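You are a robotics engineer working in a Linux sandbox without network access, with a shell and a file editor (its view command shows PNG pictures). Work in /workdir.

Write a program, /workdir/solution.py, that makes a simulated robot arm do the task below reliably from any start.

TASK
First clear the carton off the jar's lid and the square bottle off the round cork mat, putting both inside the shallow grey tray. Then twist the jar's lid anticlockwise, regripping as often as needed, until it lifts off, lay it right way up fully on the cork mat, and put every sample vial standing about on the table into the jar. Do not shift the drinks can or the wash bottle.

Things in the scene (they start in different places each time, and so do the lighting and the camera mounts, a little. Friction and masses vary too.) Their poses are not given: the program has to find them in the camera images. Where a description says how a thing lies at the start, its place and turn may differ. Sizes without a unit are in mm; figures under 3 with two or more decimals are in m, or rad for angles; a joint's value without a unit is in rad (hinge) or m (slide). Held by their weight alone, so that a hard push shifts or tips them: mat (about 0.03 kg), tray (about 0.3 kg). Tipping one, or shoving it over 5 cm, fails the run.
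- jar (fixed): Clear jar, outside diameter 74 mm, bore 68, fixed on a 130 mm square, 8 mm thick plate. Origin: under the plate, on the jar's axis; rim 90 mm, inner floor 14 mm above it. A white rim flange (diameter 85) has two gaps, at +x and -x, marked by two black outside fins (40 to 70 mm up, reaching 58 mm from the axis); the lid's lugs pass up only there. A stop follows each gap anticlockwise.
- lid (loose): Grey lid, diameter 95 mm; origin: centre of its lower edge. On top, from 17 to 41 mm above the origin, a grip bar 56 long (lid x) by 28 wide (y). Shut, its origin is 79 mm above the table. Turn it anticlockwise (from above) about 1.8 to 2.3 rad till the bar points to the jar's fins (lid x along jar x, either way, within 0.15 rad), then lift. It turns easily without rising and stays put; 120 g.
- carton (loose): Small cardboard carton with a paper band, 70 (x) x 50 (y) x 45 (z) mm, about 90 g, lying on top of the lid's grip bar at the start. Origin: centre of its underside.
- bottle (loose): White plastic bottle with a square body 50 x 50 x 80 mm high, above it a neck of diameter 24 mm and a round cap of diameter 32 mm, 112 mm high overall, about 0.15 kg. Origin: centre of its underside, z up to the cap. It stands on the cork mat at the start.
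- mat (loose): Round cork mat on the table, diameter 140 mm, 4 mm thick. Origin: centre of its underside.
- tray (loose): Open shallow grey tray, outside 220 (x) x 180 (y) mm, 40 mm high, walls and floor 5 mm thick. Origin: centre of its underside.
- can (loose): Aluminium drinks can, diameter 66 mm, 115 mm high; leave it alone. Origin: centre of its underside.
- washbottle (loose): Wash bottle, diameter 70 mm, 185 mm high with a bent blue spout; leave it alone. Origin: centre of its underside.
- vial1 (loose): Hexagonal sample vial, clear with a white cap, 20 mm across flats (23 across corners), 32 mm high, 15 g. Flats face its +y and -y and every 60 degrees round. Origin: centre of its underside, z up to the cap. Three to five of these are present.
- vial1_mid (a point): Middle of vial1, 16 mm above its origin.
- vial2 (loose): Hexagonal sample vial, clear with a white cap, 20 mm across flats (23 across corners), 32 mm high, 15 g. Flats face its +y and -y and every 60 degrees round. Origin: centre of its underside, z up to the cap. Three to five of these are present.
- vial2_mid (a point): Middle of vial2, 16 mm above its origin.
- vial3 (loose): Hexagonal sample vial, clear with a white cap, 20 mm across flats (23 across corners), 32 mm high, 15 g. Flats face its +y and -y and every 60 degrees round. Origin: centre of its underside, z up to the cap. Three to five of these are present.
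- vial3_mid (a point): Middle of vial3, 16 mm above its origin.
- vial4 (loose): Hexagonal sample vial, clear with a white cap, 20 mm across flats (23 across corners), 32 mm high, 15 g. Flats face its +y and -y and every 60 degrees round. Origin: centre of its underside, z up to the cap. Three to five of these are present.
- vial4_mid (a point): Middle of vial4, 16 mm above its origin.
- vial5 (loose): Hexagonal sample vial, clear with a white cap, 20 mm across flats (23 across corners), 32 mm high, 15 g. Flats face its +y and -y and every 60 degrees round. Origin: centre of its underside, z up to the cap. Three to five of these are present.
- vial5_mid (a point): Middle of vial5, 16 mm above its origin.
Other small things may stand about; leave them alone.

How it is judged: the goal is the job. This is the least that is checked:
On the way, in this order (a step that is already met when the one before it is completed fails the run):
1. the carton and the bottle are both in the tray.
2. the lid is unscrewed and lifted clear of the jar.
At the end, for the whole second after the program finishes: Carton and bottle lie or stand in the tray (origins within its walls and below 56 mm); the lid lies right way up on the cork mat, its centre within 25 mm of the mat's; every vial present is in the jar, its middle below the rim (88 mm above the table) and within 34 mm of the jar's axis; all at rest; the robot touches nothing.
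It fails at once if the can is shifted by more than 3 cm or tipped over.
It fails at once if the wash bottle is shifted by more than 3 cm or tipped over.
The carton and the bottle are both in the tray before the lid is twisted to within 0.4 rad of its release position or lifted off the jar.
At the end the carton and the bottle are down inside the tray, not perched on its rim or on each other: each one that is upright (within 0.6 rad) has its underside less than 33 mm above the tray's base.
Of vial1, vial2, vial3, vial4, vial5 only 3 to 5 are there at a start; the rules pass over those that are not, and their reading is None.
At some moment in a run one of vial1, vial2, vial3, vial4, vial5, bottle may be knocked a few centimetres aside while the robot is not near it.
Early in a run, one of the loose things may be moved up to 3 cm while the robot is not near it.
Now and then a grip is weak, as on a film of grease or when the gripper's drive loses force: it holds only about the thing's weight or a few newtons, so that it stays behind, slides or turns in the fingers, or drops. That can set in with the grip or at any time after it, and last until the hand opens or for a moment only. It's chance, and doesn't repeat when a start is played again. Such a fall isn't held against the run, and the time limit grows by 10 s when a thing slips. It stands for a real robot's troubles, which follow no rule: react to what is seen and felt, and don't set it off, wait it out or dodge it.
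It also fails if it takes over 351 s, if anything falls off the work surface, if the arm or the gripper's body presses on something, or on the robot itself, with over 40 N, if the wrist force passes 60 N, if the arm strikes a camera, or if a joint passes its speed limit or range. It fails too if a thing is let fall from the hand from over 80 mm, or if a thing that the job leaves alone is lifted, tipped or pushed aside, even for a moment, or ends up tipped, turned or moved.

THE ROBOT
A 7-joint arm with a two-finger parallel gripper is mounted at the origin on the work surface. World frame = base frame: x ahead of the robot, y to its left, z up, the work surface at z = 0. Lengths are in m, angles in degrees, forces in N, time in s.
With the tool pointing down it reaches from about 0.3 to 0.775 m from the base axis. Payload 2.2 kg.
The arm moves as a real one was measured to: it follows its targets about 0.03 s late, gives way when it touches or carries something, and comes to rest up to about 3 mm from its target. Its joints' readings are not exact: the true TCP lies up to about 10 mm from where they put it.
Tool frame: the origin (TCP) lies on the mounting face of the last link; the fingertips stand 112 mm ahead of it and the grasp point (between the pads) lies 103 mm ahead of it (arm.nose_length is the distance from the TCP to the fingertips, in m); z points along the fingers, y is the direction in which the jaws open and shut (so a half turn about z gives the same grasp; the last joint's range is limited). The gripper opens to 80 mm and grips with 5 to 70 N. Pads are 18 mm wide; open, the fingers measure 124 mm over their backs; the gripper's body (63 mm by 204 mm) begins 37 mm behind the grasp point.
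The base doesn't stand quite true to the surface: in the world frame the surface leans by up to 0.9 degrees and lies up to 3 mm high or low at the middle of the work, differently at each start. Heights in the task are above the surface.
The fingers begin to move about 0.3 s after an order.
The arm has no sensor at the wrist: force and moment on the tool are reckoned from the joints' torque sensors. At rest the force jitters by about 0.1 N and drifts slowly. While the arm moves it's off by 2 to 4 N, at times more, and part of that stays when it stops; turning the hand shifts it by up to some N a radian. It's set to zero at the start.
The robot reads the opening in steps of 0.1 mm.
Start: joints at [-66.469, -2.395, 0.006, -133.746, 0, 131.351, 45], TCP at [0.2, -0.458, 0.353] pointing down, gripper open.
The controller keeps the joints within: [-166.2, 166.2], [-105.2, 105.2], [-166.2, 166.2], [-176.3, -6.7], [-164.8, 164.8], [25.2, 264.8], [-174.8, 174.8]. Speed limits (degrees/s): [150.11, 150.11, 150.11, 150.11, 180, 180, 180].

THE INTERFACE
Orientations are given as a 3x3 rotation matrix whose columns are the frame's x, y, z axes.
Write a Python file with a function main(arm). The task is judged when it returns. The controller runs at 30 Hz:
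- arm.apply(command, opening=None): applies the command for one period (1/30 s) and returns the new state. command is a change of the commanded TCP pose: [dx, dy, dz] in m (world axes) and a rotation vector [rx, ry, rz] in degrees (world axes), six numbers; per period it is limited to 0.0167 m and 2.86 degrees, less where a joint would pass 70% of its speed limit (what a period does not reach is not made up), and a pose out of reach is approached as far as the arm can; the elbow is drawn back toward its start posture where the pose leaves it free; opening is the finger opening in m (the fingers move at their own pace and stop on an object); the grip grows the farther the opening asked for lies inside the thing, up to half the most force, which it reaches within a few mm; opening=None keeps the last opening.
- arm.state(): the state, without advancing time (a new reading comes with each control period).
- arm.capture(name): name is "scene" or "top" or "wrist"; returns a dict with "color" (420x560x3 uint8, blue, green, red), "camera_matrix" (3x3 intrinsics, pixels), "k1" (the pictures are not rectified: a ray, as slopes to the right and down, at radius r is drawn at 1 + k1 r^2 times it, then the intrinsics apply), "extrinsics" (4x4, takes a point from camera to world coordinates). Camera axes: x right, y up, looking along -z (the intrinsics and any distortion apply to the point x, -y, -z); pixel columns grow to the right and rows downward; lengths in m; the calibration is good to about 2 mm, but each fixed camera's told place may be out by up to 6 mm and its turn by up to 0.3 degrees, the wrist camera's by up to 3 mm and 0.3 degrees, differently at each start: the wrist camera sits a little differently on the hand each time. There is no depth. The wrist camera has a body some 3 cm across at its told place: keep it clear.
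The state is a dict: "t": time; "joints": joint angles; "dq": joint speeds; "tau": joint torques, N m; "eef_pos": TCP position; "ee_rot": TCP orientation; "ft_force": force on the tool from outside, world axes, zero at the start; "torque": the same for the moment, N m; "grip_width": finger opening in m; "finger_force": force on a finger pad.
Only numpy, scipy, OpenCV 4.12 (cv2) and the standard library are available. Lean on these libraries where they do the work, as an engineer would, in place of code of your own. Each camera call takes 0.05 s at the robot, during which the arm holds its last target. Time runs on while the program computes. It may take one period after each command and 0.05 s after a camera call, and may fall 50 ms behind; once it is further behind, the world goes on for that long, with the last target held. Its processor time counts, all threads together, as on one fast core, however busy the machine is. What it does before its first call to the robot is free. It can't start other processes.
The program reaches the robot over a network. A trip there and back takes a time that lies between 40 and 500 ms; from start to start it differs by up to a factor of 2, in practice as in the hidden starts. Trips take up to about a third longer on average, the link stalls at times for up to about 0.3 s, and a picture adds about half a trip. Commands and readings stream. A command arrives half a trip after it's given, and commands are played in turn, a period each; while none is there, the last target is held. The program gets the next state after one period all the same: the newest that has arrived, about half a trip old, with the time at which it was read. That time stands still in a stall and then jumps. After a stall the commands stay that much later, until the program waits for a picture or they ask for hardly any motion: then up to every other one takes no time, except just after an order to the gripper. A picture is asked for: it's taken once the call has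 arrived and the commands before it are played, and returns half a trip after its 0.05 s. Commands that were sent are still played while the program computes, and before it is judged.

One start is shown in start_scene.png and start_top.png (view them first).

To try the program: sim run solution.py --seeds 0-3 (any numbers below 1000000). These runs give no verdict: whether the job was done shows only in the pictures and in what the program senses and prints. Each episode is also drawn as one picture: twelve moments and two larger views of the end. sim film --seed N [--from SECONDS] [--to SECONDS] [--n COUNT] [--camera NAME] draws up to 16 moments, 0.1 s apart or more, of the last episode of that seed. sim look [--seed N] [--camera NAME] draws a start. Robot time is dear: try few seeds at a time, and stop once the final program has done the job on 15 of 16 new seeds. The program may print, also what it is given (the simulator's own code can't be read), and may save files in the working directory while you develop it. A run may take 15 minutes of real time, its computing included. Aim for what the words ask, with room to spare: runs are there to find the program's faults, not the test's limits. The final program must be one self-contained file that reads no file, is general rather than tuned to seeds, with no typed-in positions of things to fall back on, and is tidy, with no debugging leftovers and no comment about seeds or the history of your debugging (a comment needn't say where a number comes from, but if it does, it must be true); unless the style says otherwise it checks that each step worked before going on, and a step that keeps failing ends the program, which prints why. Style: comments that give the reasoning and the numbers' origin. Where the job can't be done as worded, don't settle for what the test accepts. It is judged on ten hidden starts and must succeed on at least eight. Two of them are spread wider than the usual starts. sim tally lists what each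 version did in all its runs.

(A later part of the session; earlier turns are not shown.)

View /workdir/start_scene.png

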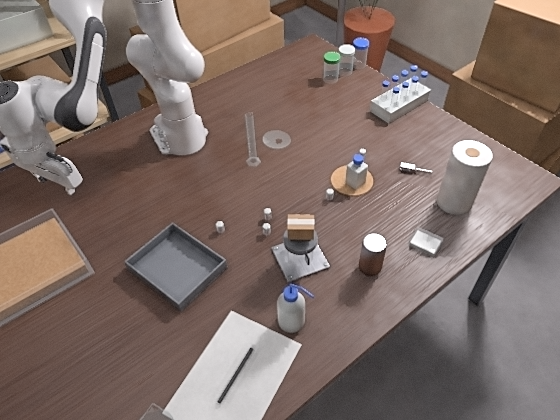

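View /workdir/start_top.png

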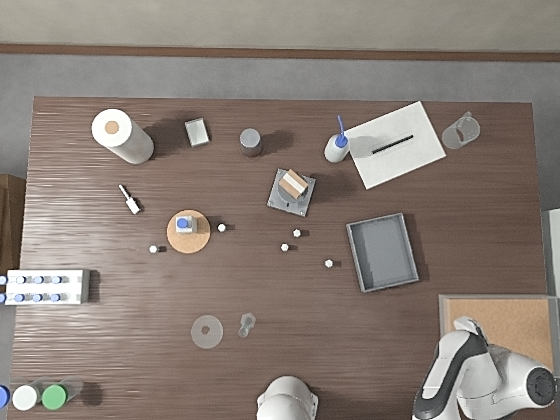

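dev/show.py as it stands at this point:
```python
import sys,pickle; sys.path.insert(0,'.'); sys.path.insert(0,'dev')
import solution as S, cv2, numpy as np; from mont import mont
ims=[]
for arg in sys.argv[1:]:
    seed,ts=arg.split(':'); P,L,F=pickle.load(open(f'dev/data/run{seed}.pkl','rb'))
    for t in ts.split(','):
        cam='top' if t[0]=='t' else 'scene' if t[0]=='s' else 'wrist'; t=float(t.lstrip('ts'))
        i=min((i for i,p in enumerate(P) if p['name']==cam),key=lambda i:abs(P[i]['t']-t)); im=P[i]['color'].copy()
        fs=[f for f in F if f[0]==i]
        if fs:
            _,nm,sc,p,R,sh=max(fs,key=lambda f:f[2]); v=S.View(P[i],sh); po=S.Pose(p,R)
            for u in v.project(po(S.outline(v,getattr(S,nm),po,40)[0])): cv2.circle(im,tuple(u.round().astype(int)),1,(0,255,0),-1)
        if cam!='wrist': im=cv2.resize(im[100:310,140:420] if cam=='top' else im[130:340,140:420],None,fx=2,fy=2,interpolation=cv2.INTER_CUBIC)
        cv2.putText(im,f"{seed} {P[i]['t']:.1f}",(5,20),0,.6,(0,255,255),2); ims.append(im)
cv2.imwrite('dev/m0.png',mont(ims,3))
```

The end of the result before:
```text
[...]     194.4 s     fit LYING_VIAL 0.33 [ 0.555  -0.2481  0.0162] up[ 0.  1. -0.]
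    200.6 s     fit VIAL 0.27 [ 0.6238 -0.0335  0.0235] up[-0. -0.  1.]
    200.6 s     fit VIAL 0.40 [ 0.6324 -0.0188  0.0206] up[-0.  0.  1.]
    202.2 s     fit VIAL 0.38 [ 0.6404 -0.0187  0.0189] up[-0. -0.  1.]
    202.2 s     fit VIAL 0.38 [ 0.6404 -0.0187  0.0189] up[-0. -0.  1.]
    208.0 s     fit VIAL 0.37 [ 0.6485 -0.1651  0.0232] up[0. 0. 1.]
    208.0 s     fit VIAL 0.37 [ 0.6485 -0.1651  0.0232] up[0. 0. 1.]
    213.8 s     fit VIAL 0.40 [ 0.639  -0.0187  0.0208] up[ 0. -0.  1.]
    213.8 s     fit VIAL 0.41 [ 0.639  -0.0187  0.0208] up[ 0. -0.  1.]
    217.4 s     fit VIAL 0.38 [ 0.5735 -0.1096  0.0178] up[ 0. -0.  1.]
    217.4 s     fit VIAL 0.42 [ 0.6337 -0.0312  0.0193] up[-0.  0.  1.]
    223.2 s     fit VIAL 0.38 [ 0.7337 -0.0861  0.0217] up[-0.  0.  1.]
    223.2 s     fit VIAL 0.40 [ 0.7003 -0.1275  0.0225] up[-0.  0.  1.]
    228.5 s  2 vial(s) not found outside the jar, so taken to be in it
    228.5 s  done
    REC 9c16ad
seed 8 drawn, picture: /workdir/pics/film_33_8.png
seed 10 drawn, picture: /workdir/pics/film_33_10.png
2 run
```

```bash
cd /workdir; python3 dev/show.py 8:125.3,130,161.2,168,t214,s214 10:t228,s228,217.4;  python3 - <<'E'
import pickle,numpy as np
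P,L,F=pickle.load(open('/workdir/dev/data/run8.pkl','rb'))
print([round(p['t'],1) for p in P if p['name']=='wrist' and 120<p['t']<180])
np.set_printoptions(precision=0,suppress=True,linewidth=200)
for c,o,s in L[::4]:
    if np.abs(s['dq']/[150,150,150,150,180,180,180]).max()>.55: print(round(s['t'],1),s['joints'],s['dq'])
E
sim film --seed 8 --from 170 --to 183 --n 16 --camera wrist
```

View /workdir/dev/m0.png

```text
[125.1, 125.6, 130.7, 131.1, 141.4, 142.8, 154.9, 161.0, 161.5, 168.2, 170.3, 178.9]
164.9 [ -19.   21.   37. -135.   83.  187.  -50.] [ -53.   29.   67.   31.  124.   44. -128.]
165.1 [ -20.   22.   37. -130.   97.  188.  -65.] [  44.   -1.  -60.   33.  128.  -16. -115.]
165.2 [  -8.   21.   24. -127.  114.  185.  -77.] [ 113.  -11. -111.   16.  113.  -16.  -65.]
165.3 [   8.   20.    9. -125.  128.  184.  -85.] [ 102.   -3. -104.   12.   98.   -8.  -49.]
165.5 [  21.   20.   -6. -124.  142.  182.  -92.] [ 84.   6. -96.   4.  74. -15. -33.]
165.6 [  32.   22.  -18. -124.  149.  180.  -93.] [ 91.  13. -88.  -0.  37. -10.  10.]
picture: /workdir/pics/part_3_8.png
```

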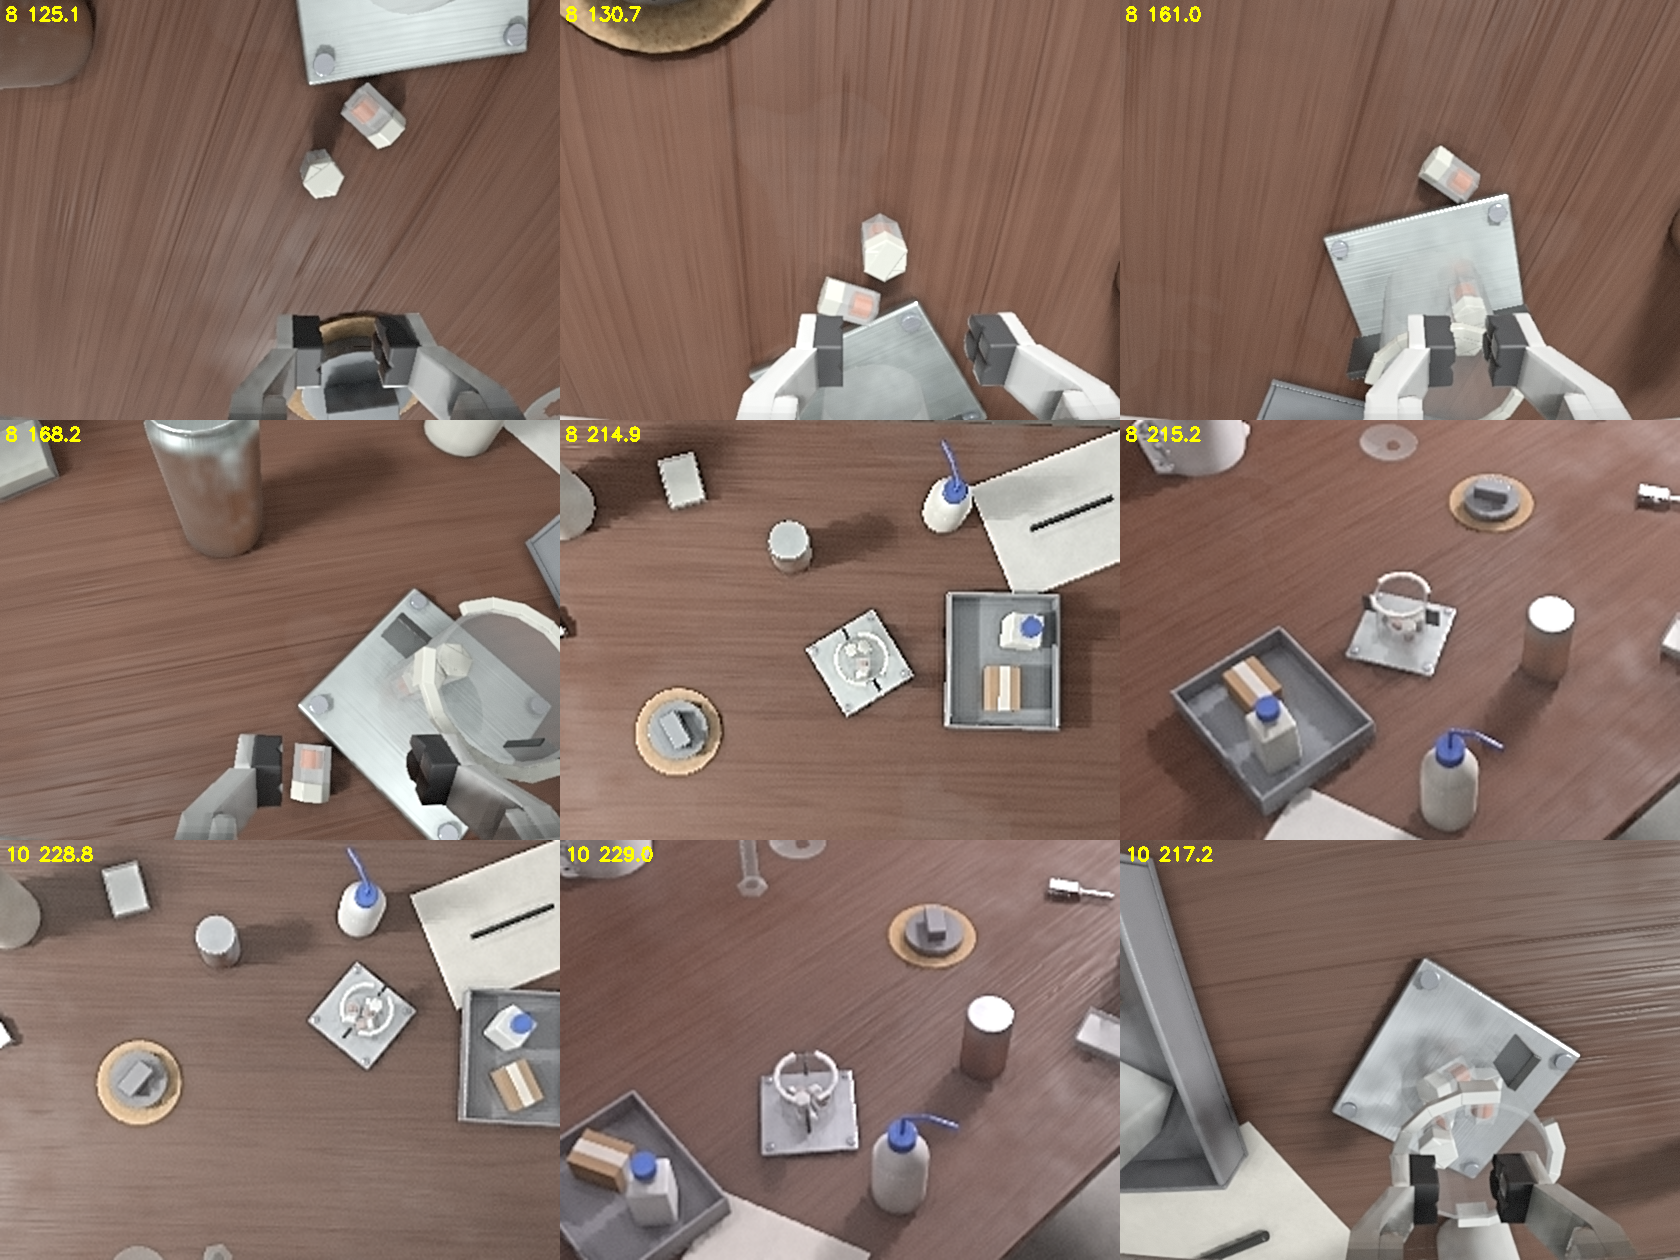

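```bash
cd /workdir && wc -l solution.py && sed -n 1,520p solution.py
```

```bash
cd /workdir && sed -n 520,1000p solution.py
```

```bash
cd /workdir && sed -n 1000,1500p solution.py; sim tally
```

```text
1432 solution.py
"""Clear the jar, open it, and put the sample vials into it.

The top camera says roughly where everything is. Before each grip the wrist camera looks from two
places and the thing's known shape is fitted to the edges in both pictures. That result is in the
arm's own frame, so the joints' error (up to 10 mm) drops out. Hand poses are chosen by their
clearance from a simple model of the scene, every approach stops on force, and every step is
checked by eye or by feel and tried again when it has not worked.

Lengths are in m, angles in rad and forces in N. The sizes of the things and of the gripper are the
task's, unless a comment says that they were taken from pictures.
"""
from dataclasses import dataclass, replace
from itertools import product

import cv2
import numpy as np
from scipy.ndimage import map_coordinates
from scipy.optimize import least_squares
from scipy.spatial import KDTree
from scipy.spatial.transform import Rotation

UP = np.array([0.0, 0.0, 1.0])


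class Failure(Exception):
    """The job cannot go on; the message says why."""


class Setback(Exception):
    """A step has not worked, but the hand may safely open and the step be tried again."""


# ---------------------------------------------------------------------------- geometry

def turn(axis, angle):
    return Rotation.from_euler(axis, angle).as_matrix()


def heading(vector):
    return np.arctan2(vector[1], vector[0])


def along(angle):
    return np.array([np.cos(angle), np.sin(angle), 0.0])


def apart(a, b):
    """Distance as seen from above."""
    return np.hypot(a[0] - b[0], a[1] - b[1])


def at_height(point, z):
    return np.array([point[0], point[1], z])


def wrap(angle, period):
    return (angle + period / 2) % period - period / 2


@dataclass
class Pose:
    p: np.ndarray
    R: np.ndarray

    def __call__(self, points):
        return np.asarray(points) @ self.R.T + self.p

    def local(self, points):
        return (np.asarray(points) - self.p) @ self.R

    @property
    def yaw(self):
        return heading(self.R[:, 0])


def box(x, y, z0, z1):
    return np.array(list(product((-x / 2, x / 2), (-y / 2, y / 2), sorted({z0, z1}))))


def prism(diameter, z0, z1, sides=24):
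    return np.array([along(2 * np.pi * i / sides) * diameter / 2 + z * UP
                     for i in range(sides) for z in sorted({z0, z1})])


# ---------------------------------------------------------------------------- colours
# Each gives 0 to 1 for a CIELAB picture. Measured in 60 top pictures: b - a is 1 to 4 for the
# wood and 9 to 16 for cork and cardboard; a + b/2 is 9 to 15 for the wood and about 0 for greys.

def ramp(value, low, high):
    return np.clip((value - low) / (high - low), 0, 1)


def tan(lab):
    return ramp(lab[..., 2] - lab[..., 1], 4, 9) * ramp(lab[..., 2], 9, 14)


def blue(lab):
    return ramp(-lab[..., 2], 10, 22)


def grey(lab):
    return ramp(np.abs(lab[..., 1] + 0.5 * lab[..., 2]), 10, 5)


def white(lab):
    return grey(lab) * ramp(lab[..., 0], 40, 65)


def pink(lab):
    """The sample in a vial has a of 10 to 13. So has the wood, but this is to tell it from grey things."""
    return ramp(lab[..., 1], 3, 7)


# ---------------------------------------------------------------------------- shapes

@dataclass
class Shape:
    parts: list             # convex sets of corners, whose outlines show as edges
    swatches: list          # (colour, points that show it)
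    tilt: float = 0.01      # how far from level it is expected to rest


def resting(tip, lift, period, count):
    """Ways to rest on a surface: tipped by `tip`, origin `lift` above it, at `count` yaws."""
    return [Pose(lift * UP, turn("z", period * i / count) @ tip) for i in range(count)]


def perched(rests):
    """The same rests with one side raised on something, such as the tray's rim or a vial."""
    tips = [Rotation.from_rotvec(0.4 * along(k * np.pi / 3)).as_matrix() for k in range(6)]
    return [Pose(rest.p + 0.015 * UP, tip @ rest.R) for rest in rests[::2] for tip in tips]


LEVEL = np.eye(3)
ON_END = turn("y", np.pi / 2)
ON_SIDE = turn("x", np.pi / 2)

TRAY = Shape([box(.220, .180, .040, .040), box(.210, .170, .040, .040)], [(grey, prism(.150, .040, .040, 12))])
PLATE = Shape([box(.130, .130, 0, .008)], [(grey, box(.105, .105, .008, .008))])
MAT = Shape([prism(.140, .004, .004, 36)], [(tan, prism(.120, .004, .004, 12))])
CAN = Shape([prism(.066, .115, .115)], [(grey, prism(.040, .115, .115, 6))])
LID = Shape([prism(.095, .017, .017, 36), box(.056, .028, .041, .041)], [(grey, prism(.075, .017, .017, 12))], 0.04)
# The cap is 18 mm high in the pictures. Round as it is, it alone places an upright bottle.
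CAP = Shape([prism(.032, .094, .112)], [(blue, prism(.018, .103, .103, 6))], 0.002)
BOTTLE = Shape([box(.050, .050, 0, .080), *CAP.parts], CAP.swatches, 0.08)
# The carton's and the vials' origins are put at their middles, as they may lie any way up.
CARTON_SIZE = np.array([.070, .050, .045])
CARTON = Shape([box(.070, .050, -.0225, .0225)], [(tan, box(.050, .036, -.016, .016))], 0.08)
VIAL_BODY = prism(.023, -.016, .016, 6)
VIAL = Shape([VIAL_BODY, prism(.023, .016, .016, 6)], [(white, prism(.012, .016, .016, 6))])
# A fallen vial shows its sample, 2 to 11 mm below the middle in the pictures. Without that, a
# lying one's outline is a plain oblong like a fin's or the carton's band's.
SAMPLE = (pink, prism(.004, -.009, -.005, 3))
LYING_VIAL = Shape([VIAL_BODY], [(grey, prism(.008, .012, .012, 4)), SAMPLE])
UPTURNED_VIAL = Shape([VIAL_BODY], [(grey, prism(.018, .010, .010, 6)), SAMPLE])

ROUND = resting(LEVEL, 0, 0, 1)
TRAY_RESTS = resting(LEVEL, 0, np.pi, 60)
PLATE_RESTS = resting(LEVEL, 0, np.pi / 2, 24)
LID_RESTS = resting(LEVEL, 0, np.pi, 36)
CARTON_FACES = [resting(tip, lift, np.pi, 24) for tip, lift in ((LEVEL, .0225), (ON_SIDE, .025), (ON_END, .035))]
CARTON_RESTS = sum(CARTON_FACES, [])
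BOTTLE_LYING = resting(ON_END, .025, 2 * np.pi, 60)
VIAL_WAYS = [(VIAL, resting(LEVEL, .016, np.pi / 3, 6)), (LYING_VIAL, resting(ON_SIDE, .010, 2 * np.pi, 36)),
             (UPTURNED_VIAL, resting(turn("x", np.pi), .016, np.pi / 3, 6))]


# ---------------------------------------------------------------------------- vision

class View:
    """One picture with its camera. `shift` corrects the camera's told place, in its own axes."""

    def __init__(self, shot, shift=np.zeros(3)):
        self.lab = cv2.cvtColor(shot["color"].astype(np.float32) / 255, cv2.COLOR_BGR2Lab)
        matrix, extrinsics = np.asarray(shot["camera_matrix"]), np.asarray(shot["extrinsics"])
        self.focal, self.middle, self.k1 = matrix.diagonal()[:2], matrix[:2, 2], shot["k1"]
        self.R = extrinsics[:3, :3] * [1, -1, -1]       # columns: right, down, ahead
        self.eye = extrinsics[:3, 3] + self.R @ shift

    def project(self, points):
        seen = (points - self.eye) @ self.R
        # The clip keeps rays far outside the picture from being bent back into it.
        slope = np.clip(seen[..., :2] / np.maximum(seen[..., 2:], 1e-3), -1.3, 1.3)
        return slope * (1 + self.k1 * (slope ** 2).sum(-1, keepdims=True)) * self.focal + self.middle

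    def cast(self, points, z):
        """Where the rays through `points` meet the level plane at `z`."""
        ray = points - self.eye
        return self.eye + ray * (z - self.eye[2]) / ray[..., 2:]

    def overhead(self, centre, half, cell):
        """The picture redrawn on the level plane through `centre`, and each pixel's point."""
        nx, ny = np.ceil(np.broadcast_to(half, 2) / cell).astype(int)
        points = centre + cell * np.moveaxis(np.mgrid[-nx:nx + 1, -ny:ny + 1, 0:1], 0, -1)[:, :, 0]
        pixels = self.project(points).astype(np.float32)
        return cv2.remap(self.lab, pixels, None, cv2.INTER_LINEAR, borderMode=cv2.BORDER_REPLICATE), points

    def sample(self, pixels):
        return cv2.remap(self.lab, pixels.astype(np.float32), None, cv2.INTER_CUBIC,
                         borderMode=cv2.BORDER_REPLICATE)

    def shows(self, pixels, margin):
        size = np.array(self.lab.shape[1::-1])
        return ((pixels > margin) & (pixels < size - 1 - margin)).all(-1)


def outline(view, shape, pose, count):
    """About `count` evenly spread points on the outline, and the edges' directions, in the shape's frame."""
    starts, ends = [], []
    for part in shape.parts:
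        hull = cv2.convexHull(view.project(pose(part)).astype(np.float32), returnPoints=False).ravel()
        starts.append(part[hull])
        ends.append(part[np.roll(hull, -1)])
    starts, ends = np.vstack(starts), np.vstack(ends)
    lengths = np.linalg.norm(view.project(pose(ends)) - view.project(pose(starts)), axis=1)
    marks = np.r_[0, np.cumsum(lengths)]
    place = np.interp((np.arange(count) + 0.5) / count * marks[-1], marks, np.arange(len(marks)))
    edge, share = place.astype(int), place[:, None] % 1
    step = (ends - starts)[edge]
    return starts[edge] + share * step, step / np.linalg.norm(step, axis=1, keepdims=True)


def search(view, shape, rests, base, reach, cell, allowed=None):
    """Best match of a shape resting within `reach` of the surface point `base`: (score 0..1, pose).

    The score is the share of the outline that lies on an edge running the right way, times the
    share of each swatch that has the right colour. `allowed` maps places to a mask.
    """
    bins = 12
    poses = [Pose(base + rest.p, rest.R) for rest in rests]
    z = np.mean([pose(np.vstack(shape.parts))[:, 2].max() for pose in poses])
    centre = at_height(base, z)

    def cells_of(points):
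        return np.rint((view.cast(points, z) - centre)[:, :2] / cell).astype(int)

    traces = []
    for pose in poses:
        points, directions = outline(view, shape, pose, 64)
        ahead = view.cast(pose(points + 1e-3 * directions), z) - view.cast(pose(points), z)
        traces.append((cells_of(pose(points)), np.rint(heading(ahead.T) / np.pi * bins).astype(int) % bins,
                       [cells_of(pose(swatch)) for _, swatch in shape.swatches]))
    rim = max(np.abs(np.vstack([cells, *swatches])).max() for cells, _, swatches in traces)
    nx, ny = np.ceil(np.broadcast_to(reach, 2) / cell).astype(int)
    lab, ground = view.overhead(centre, (np.array([nx, ny]) + rim + 0.5) * cell, cell)
    shown = view.shows(view.project(ground), 1)
    lab = cv2.GaussianBlur(lab, (0, 0), 0.8)
    gx, gy = cv2.Sobel(lab, -1, 0, 1, scale=1 / 8), cv2.Sobel(lab, -1, 1, 0, scale=1 / 8)
    xx, xy, yy = (gx * gx).sum(-1), (gx * gy).sum(-1), (gy * gy).sum(-1)
    edges = []
    for angle in np.arange(bins) * np.pi / bins:
        c, s = float(np.cos(angle)), float(np.sin(angle))
        across = np.sqrt(np.abs(s * s * xx - 2 * s * c * xy + c * c * yy))
        lengthwise = np.sqrt(np.abs(c * c * xx + 2 * s * c * xy + s * s * yy))
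        # Saturating, so that a complete faint outline beats a part of a strong one.
        strength = np.maximum(across - 1.5 * lengthwise, 0)
        edges.append(shown * strength / (strength + 1.5))
    colours = [colour(lab) for colour, _ in shape.swatches]

    def window(image, i, j):
        return image[rim + 1 + i:rim + 2 + i + 2 * nx, rim + 1 + j:rim + 2 + j + 2 * ny]

    shifts = cell * np.moveaxis(np.mgrid[-nx:nx + 1, -ny:ny + 1, 0:1], 0, -1)[:, :, 0]
    mask = 1 if allowed is None else allowed(base + shifts)
    best = (-1.0, None)
    for pose, (cells, kinds, swatches) in zip(poses, traces):
        score = mask * sum(window(edges[kind], *ij) for ij, kind in zip(cells, kinds)) / len(cells)
        for colour, swatch in zip(colours, swatches):
            score *= 0.2 + 0.8 * sum(window(colour, *ij) for ij in swatch) / len(swatch)
        peak = np.unravel_index(score.argmax(), score.shape)
        if score[peak] > best[0]:
            best = (float(score[peak]), Pose(pose.p + shifts[peak], pose.R))
    return best


def find(view, shape, rests, base, reach, cell, allowed=None):
    """A wide search, then a narrow one with the perspective that holds at the place found."""
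    _, pose = search(view, shape, rests, base, reach, 1.5 * cell, allowed)
    return search(view, shape, rests, at_height(pose.p, base[2]), 6 * cell, cell, allowed)


def match_edges(view, shape, pose, span, hidden):
    """For points on the outline, the nearest clear edge within `span` pixels across it."""
    points, directions = outline(view, shape, pose, 96)
    pixels = view.project(pose(points))
    keep = view.shows(pixels, span + 2)
    if hidden:
        keep &= ~hidden(view, pose(points))
    points, pixels = points[keep], pixels[keep]
    if not keep.any():
        return points, pixels, pixels, np.zeros(0)
    tangent = view.project(pose(points + 1e-3 * directions[keep])) - pixels
    tangent /= np.linalg.norm(tangent, axis=1, keepdims=True)
    normal = tangent[:, ::-1] * [1, -1]
    offsets = np.arange(-span - 1, span + 1.1, 0.25)
    profile = sum(view.sample((pixels + slide * tangent)[:, None] + offsets[:, None] * normal[:, None])
                  for slide in (-1.5, 0, 1.5)) / 3
    contrast = np.linalg.norm(profile[:, 8:] - profile[:, :-8], axis=-1)
    offsets = offsets[4:-4]
    peak = (np.sqrt(contrast) * np.exp(-0.5 * (offsets / span) ** 2)).argmax(1)
    contrast = contrast[np.arange(len(peak)), peak]
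    return points, pixels + offsets[peak, None] * normal, normal, contrast / (contrast + 4)


def refine(views, shape, pose, hidden=None, calibrate=False):
    """Fit a pose to the edges in all `views`: (quality, pose, camera shift).

    The quality is the share of the outline found in the worst view, so that a thing which has
    moved between two pictures does not pass.

    `spread` says how far each unknown is expected to lie from its first guess. One of them is how
    many pixels the outline is swollen by glare, which would otherwise be taken for nearness. With
    `calibrate`, a shift of the camera on its mount, common to all views, is fitted as well.
    """
    spread = np.array([.05, .05, .006, shape.tilt, shape.tilt, 1, 0.5] + [.003] * 3 * calibrate)

    def unpack(x):
        x = x * spread
        moved = Pose(pose.p + x[:3], Rotation.from_rotvec(x[3:6]).as_matrix() @ pose.R)
        return moved, x[7:] if calibrate else np.zeros(3)

    def as_seen(view, x):
        moved, shift = unpack(x)
        return Pose(moved.p - view.R @ shift, moved.R)

    def misses(x):
        return x[6] * spread[6] + np.concatenate(
            [((view.project(as_seen(view, x)(points)) - targets) * normals).sum(1)
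             for view, (points, targets, normals, _) in zip(views, matches)])

    def residuals(x):
        # Cauchy's loss, so that stray edges hardly pull, but on the edges only. They are weighted
        # down as well, because neighbouring points err alike.
        miss = misses(x) * 4 / span
        return np.r_[0.5 * weights * np.sign(miss) * np.sqrt(np.log1p(miss ** 2)), x]

    x = np.zeros(len(spread))
    for span in (9, 6, 4, 2.5, 2.5):
        matches = [match_edges(view, shape, as_seen(view, x), span, hidden) for view in views]
        weights = np.concatenate([match[3] for match in matches])
        if min(len(match[3]) for match in matches) < 15:
            return 0.0, pose, np.zeros(3)
        x = least_squares(residuals, x, max_nfev=8).x
    found = np.split(weights * (np.abs(misses(x)) < 1.2), np.cumsum([len(match[3]) for match in matches])[:-1])
    return float(min(map(np.mean, found))), *unpack(x)


def bright_spots(view, centre, half):
    """Spots on the plane through `centre` that are lighter than their surroundings.

    Gives (contrast, length, point) for each; the length is that of the whole light patch.
    """
    cell = 0.002
    lab, points = view.overhead(centre, half, cell)
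    # Taking off the redness sets white things apart from lit wood.
    light = cv2.GaussianBlur(lab[..., 0] - np.abs(lab[..., 1] + 0.5 * lab[..., 2]), (0, 0), 0.004 / cell)
    ring = np.sort([np.roll(light, np.rint(along(a)[:2] * 0.024 / cell).astype(int), (0, 1))
                    for a in np.arange(16) * np.pi / 8], axis=0)
    # A quarter of the ring may be light: a neighbour, the jar's plate or the vial's own body.
    contrast = light - ring[-5]
    spots = []
    for i, j in np.argwhere((light == cv2.dilate(light, np.ones((11, 11)))) & (contrast > 8)):
        patch = (light > light[i, j] - 0.5 * contrast[i, j]).astype(np.uint8)
        cv2.floodFill(patch, None, (int(j), int(i)), 2)
        length = max(cv2.minAreaRect(np.argwhere(patch == 2).astype(np.int32))[1]) * cell
        spots.append((contrast[i, j], length, points[i, j]))
    return spots


def change(view, earlier):
    """A function giving, for points, how much a fixed camera's picture has changed round them."""
    difference = view.lab - earlier.lab
    difference -= np.median(difference[::4, ::4], axis=(0, 1))      # the exposure may have moved
    amount = cv2.dilate(np.linalg.norm(cv2.GaussianBlur(difference, (0, 0), 1.2), axis=-1), np.ones((3, 3)))
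    return lambda points: map_coordinates(amount, np.moveaxis(view.project(points)[..., ::-1], -1, 0), order=0)


def blue_blobs(view, centre, half):
    """Cap-sized blue things on the plane through `centre`: [(middle of the thick part, all points)]."""
    cell = 0.002
    lab, points = view.overhead(centre, half, cell)
    mask = (blue(lab) > 0.3).astype(np.uint8)
    depth = cv2.distanceTransform(mask, cv2.DIST_L2, 5) * cell
    count, labels = cv2.connectedComponents(mask)
    blobs = []
    for label in range(1, count):
        inside = labels == label
        if inside.sum() * cell ** 2 > 3e-4:     # a lying cap shows 32 x 18 mm, twice this
            blobs.append((points[inside & (depth > 0.75 * depth[inside].max())].mean(0), points[inside]))
    return blobs


# ---------------------------------------------------------------------------- the hand

GRASP_DEPTH = 0.103     # TCP to grasp point
TIP = 0.009             # grasp point to fingertips
WIDEST = 0.080
TIME_LIMIT = 345        # s, a little inside the task's 351


@dataclass
class Stance:
    """A hand pose: grasp point, heading of the tool's x axis, and lean about the closing axis."""
    p: np.ndarray
    yaw: float
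    lean: float = 0.0

    @property
    def pose(self):
        return Pose(self.p, turn("z", self.yaw) @ turn("x", np.pi) @ turn("y", self.lean))

    def at(self, z):
        return Stance(at_height(self.p, z), self.yaw, self.lean)

    def toward(self, goal, share, bow=0.0):
        """Part of the way to `goal`, on an arc round the base that is drawn in by `bow` at its middle."""
        def polar(s):
            return np.array([np.hypot(*s.p[:2]), heading(s.p), s.p[2], s.yaw, s.lean])
        radius, bearing, z, yaw, lean = (1 - share) * polar(self) + share * polar(goal)
        return Stance((radius - bow * np.sin(np.pi * share)) * along(bearing) + z * UP, yaw, lean)

    @property
    def possible(self):
        # The last joint reads about 45 degrees less the yaw counted from the arm's bearing, so its
        # range of 174.8 either way allows -130 to 220; 20 are kept back for the elbow's swing.
        twist = np.degrees(self.yaw - heading(self.p))
        # A leaning hand moves the wrist, some 0.21 behind the grasp point, in or out.
        wrist = np.hypot(*self.pose([0, 0, -0.21])[:2])
        return -110 <= twist <= 200 and 0.29 <= wrist <= 0.775


def lattice(xs, ys, zs):
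    return np.array(list(product(xs, ys, zs)), float)


def finger_points(opening):
    """In the wrist pictures a finger is 14 mm thick along the pad and widens above it to 23."""
    pad = lattice((-.009, 0, .009), opening / 2 + np.array([0, .007, .014]), (TIP, -.009))
    root = lattice((-.010, .010), opening / 2 + np.array([0, .012, .023]), (-.020,))
    return np.vstack([pad, root, pad * [1, -1, 1], root * [1, -1, 1]])


# The gripper's body (underside and long faces) and the wrist above it, from the grasp point.
BODY_POINTS = np.vstack([lattice(np.linspace(-.0315, .0315, 5), np.linspace(-.102, .102, 15), (-.037,)),
                         lattice((-.0315, .0315), np.linspace(-.102, .102, 11), (-.065, -.100)),
                         prism(.110, -.210, -.130, 10)])


class Hand:
    """Smooth moves of the grasp point, moves that stop on touch, and the fingers."""

    def __init__(self, arm):
        self.arm = arm
        self.state = arm.state()
        self.stance = Stance(self.measured.p, self.measured.yaw)
        self.opening = WIDEST
        self.held_width = None
        camera = self.measured.local(np.asarray(arm.capture("wrist")["extrinsics"])[:3, 3])
        self.body = np.vstack([BODY_POINTS, camera + lattice(*[(-.017, 0, .017)] * 3)])

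    @property
    def measured(self):
        rotation = np.asarray(self.state["ee_rot"])
        return Pose(self.state["eef_pos"] + GRASP_DEPTH * rotation[:, 2], rotation)

    @property
    def force(self):
        return np.asarray(self.state["ft_force"])

    def send(self, start, end):
        """One control period, in which the target changes by what lies between two poses."""
        shift = end([0, 0, -GRASP_DEPTH]) - start([0, 0, -GRASP_DEPTH])
        swing = Rotation.from_matrix(end.R @ start.R.T).as_rotvec(degrees=True)
        self.state = self.arm.apply(np.r_[shift, swing], self.opening)
        if self.state["t"] > TIME_LIMIT:
            raise Failure("out of time")
        if self.held_width and self.state["grip_width"] < 0.5 * self.held_width:
            self.held_width = None
            raise Setback("it slipped from the fingers")

    def step(self, stance=None):
        previous, self.stance = self.stance, stance or self.stance
        self.send(previous.pose, self.stance.pose)

    def wait(self, done, seconds, readings=1):
        """Hold still until `done()` for some fresh readings in a row; they repeat while the link stalls."""
        start = last = self.state["t"]
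        streak = 0
        while streak < readings and last - start < seconds:
            self.step()
            if self.state["t"] > last:
                last = self.state["t"]
                streak = streak + 1 if done() else 0
        return streak >= readings

    def pause(self, seconds):
        self.wait(lambda: False, seconds)

    @staticmethod
    def ease(seconds):
        """Shares of the way, one per period, for a half-cosine move (peak speed 1.57 times the mean)."""
        return (1 - np.cos(np.linspace(0, np.pi, int(np.ceil(30 * seconds)) + 1)[1:])) / 2

    def move(self, goal, bow=0.0):
        # Peaks of 0.3 m/s, 1.2 m/s^2 and 1.3 rad/s stay under the controller's limits per period.
        start = self.stance
        length = np.hypot(np.linalg.norm(goal.p - start.p), 2.5 * bow)
        spin = 0.7 if start.lean or goal.lean else 1.3      # a leaning hand turns by several joints, and faster
        seconds = max(1.57 * length / 0.3, np.sqrt(4.93 * length / 1.2),
                      1.57 * abs(goal.yaw - start.yaw) / spin, 1.57 * abs(goal.lean - start.lean) / 0.5)
        for share in self.ease(seconds):
            self.step(start.toward(goal, share, bow))

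    def error(self):
        """Distance and angle between the reading and the target."""
        return (np.linalg.norm(self.measured.p - self.stance.p),
                Rotation.from_matrix(self.measured.R @ self.stance.pose.R.T).magnitude())

    def settle(self, tolerance=0.004):
        """Come to rest in free space, and make up for what the arm has fallen short by."""
```

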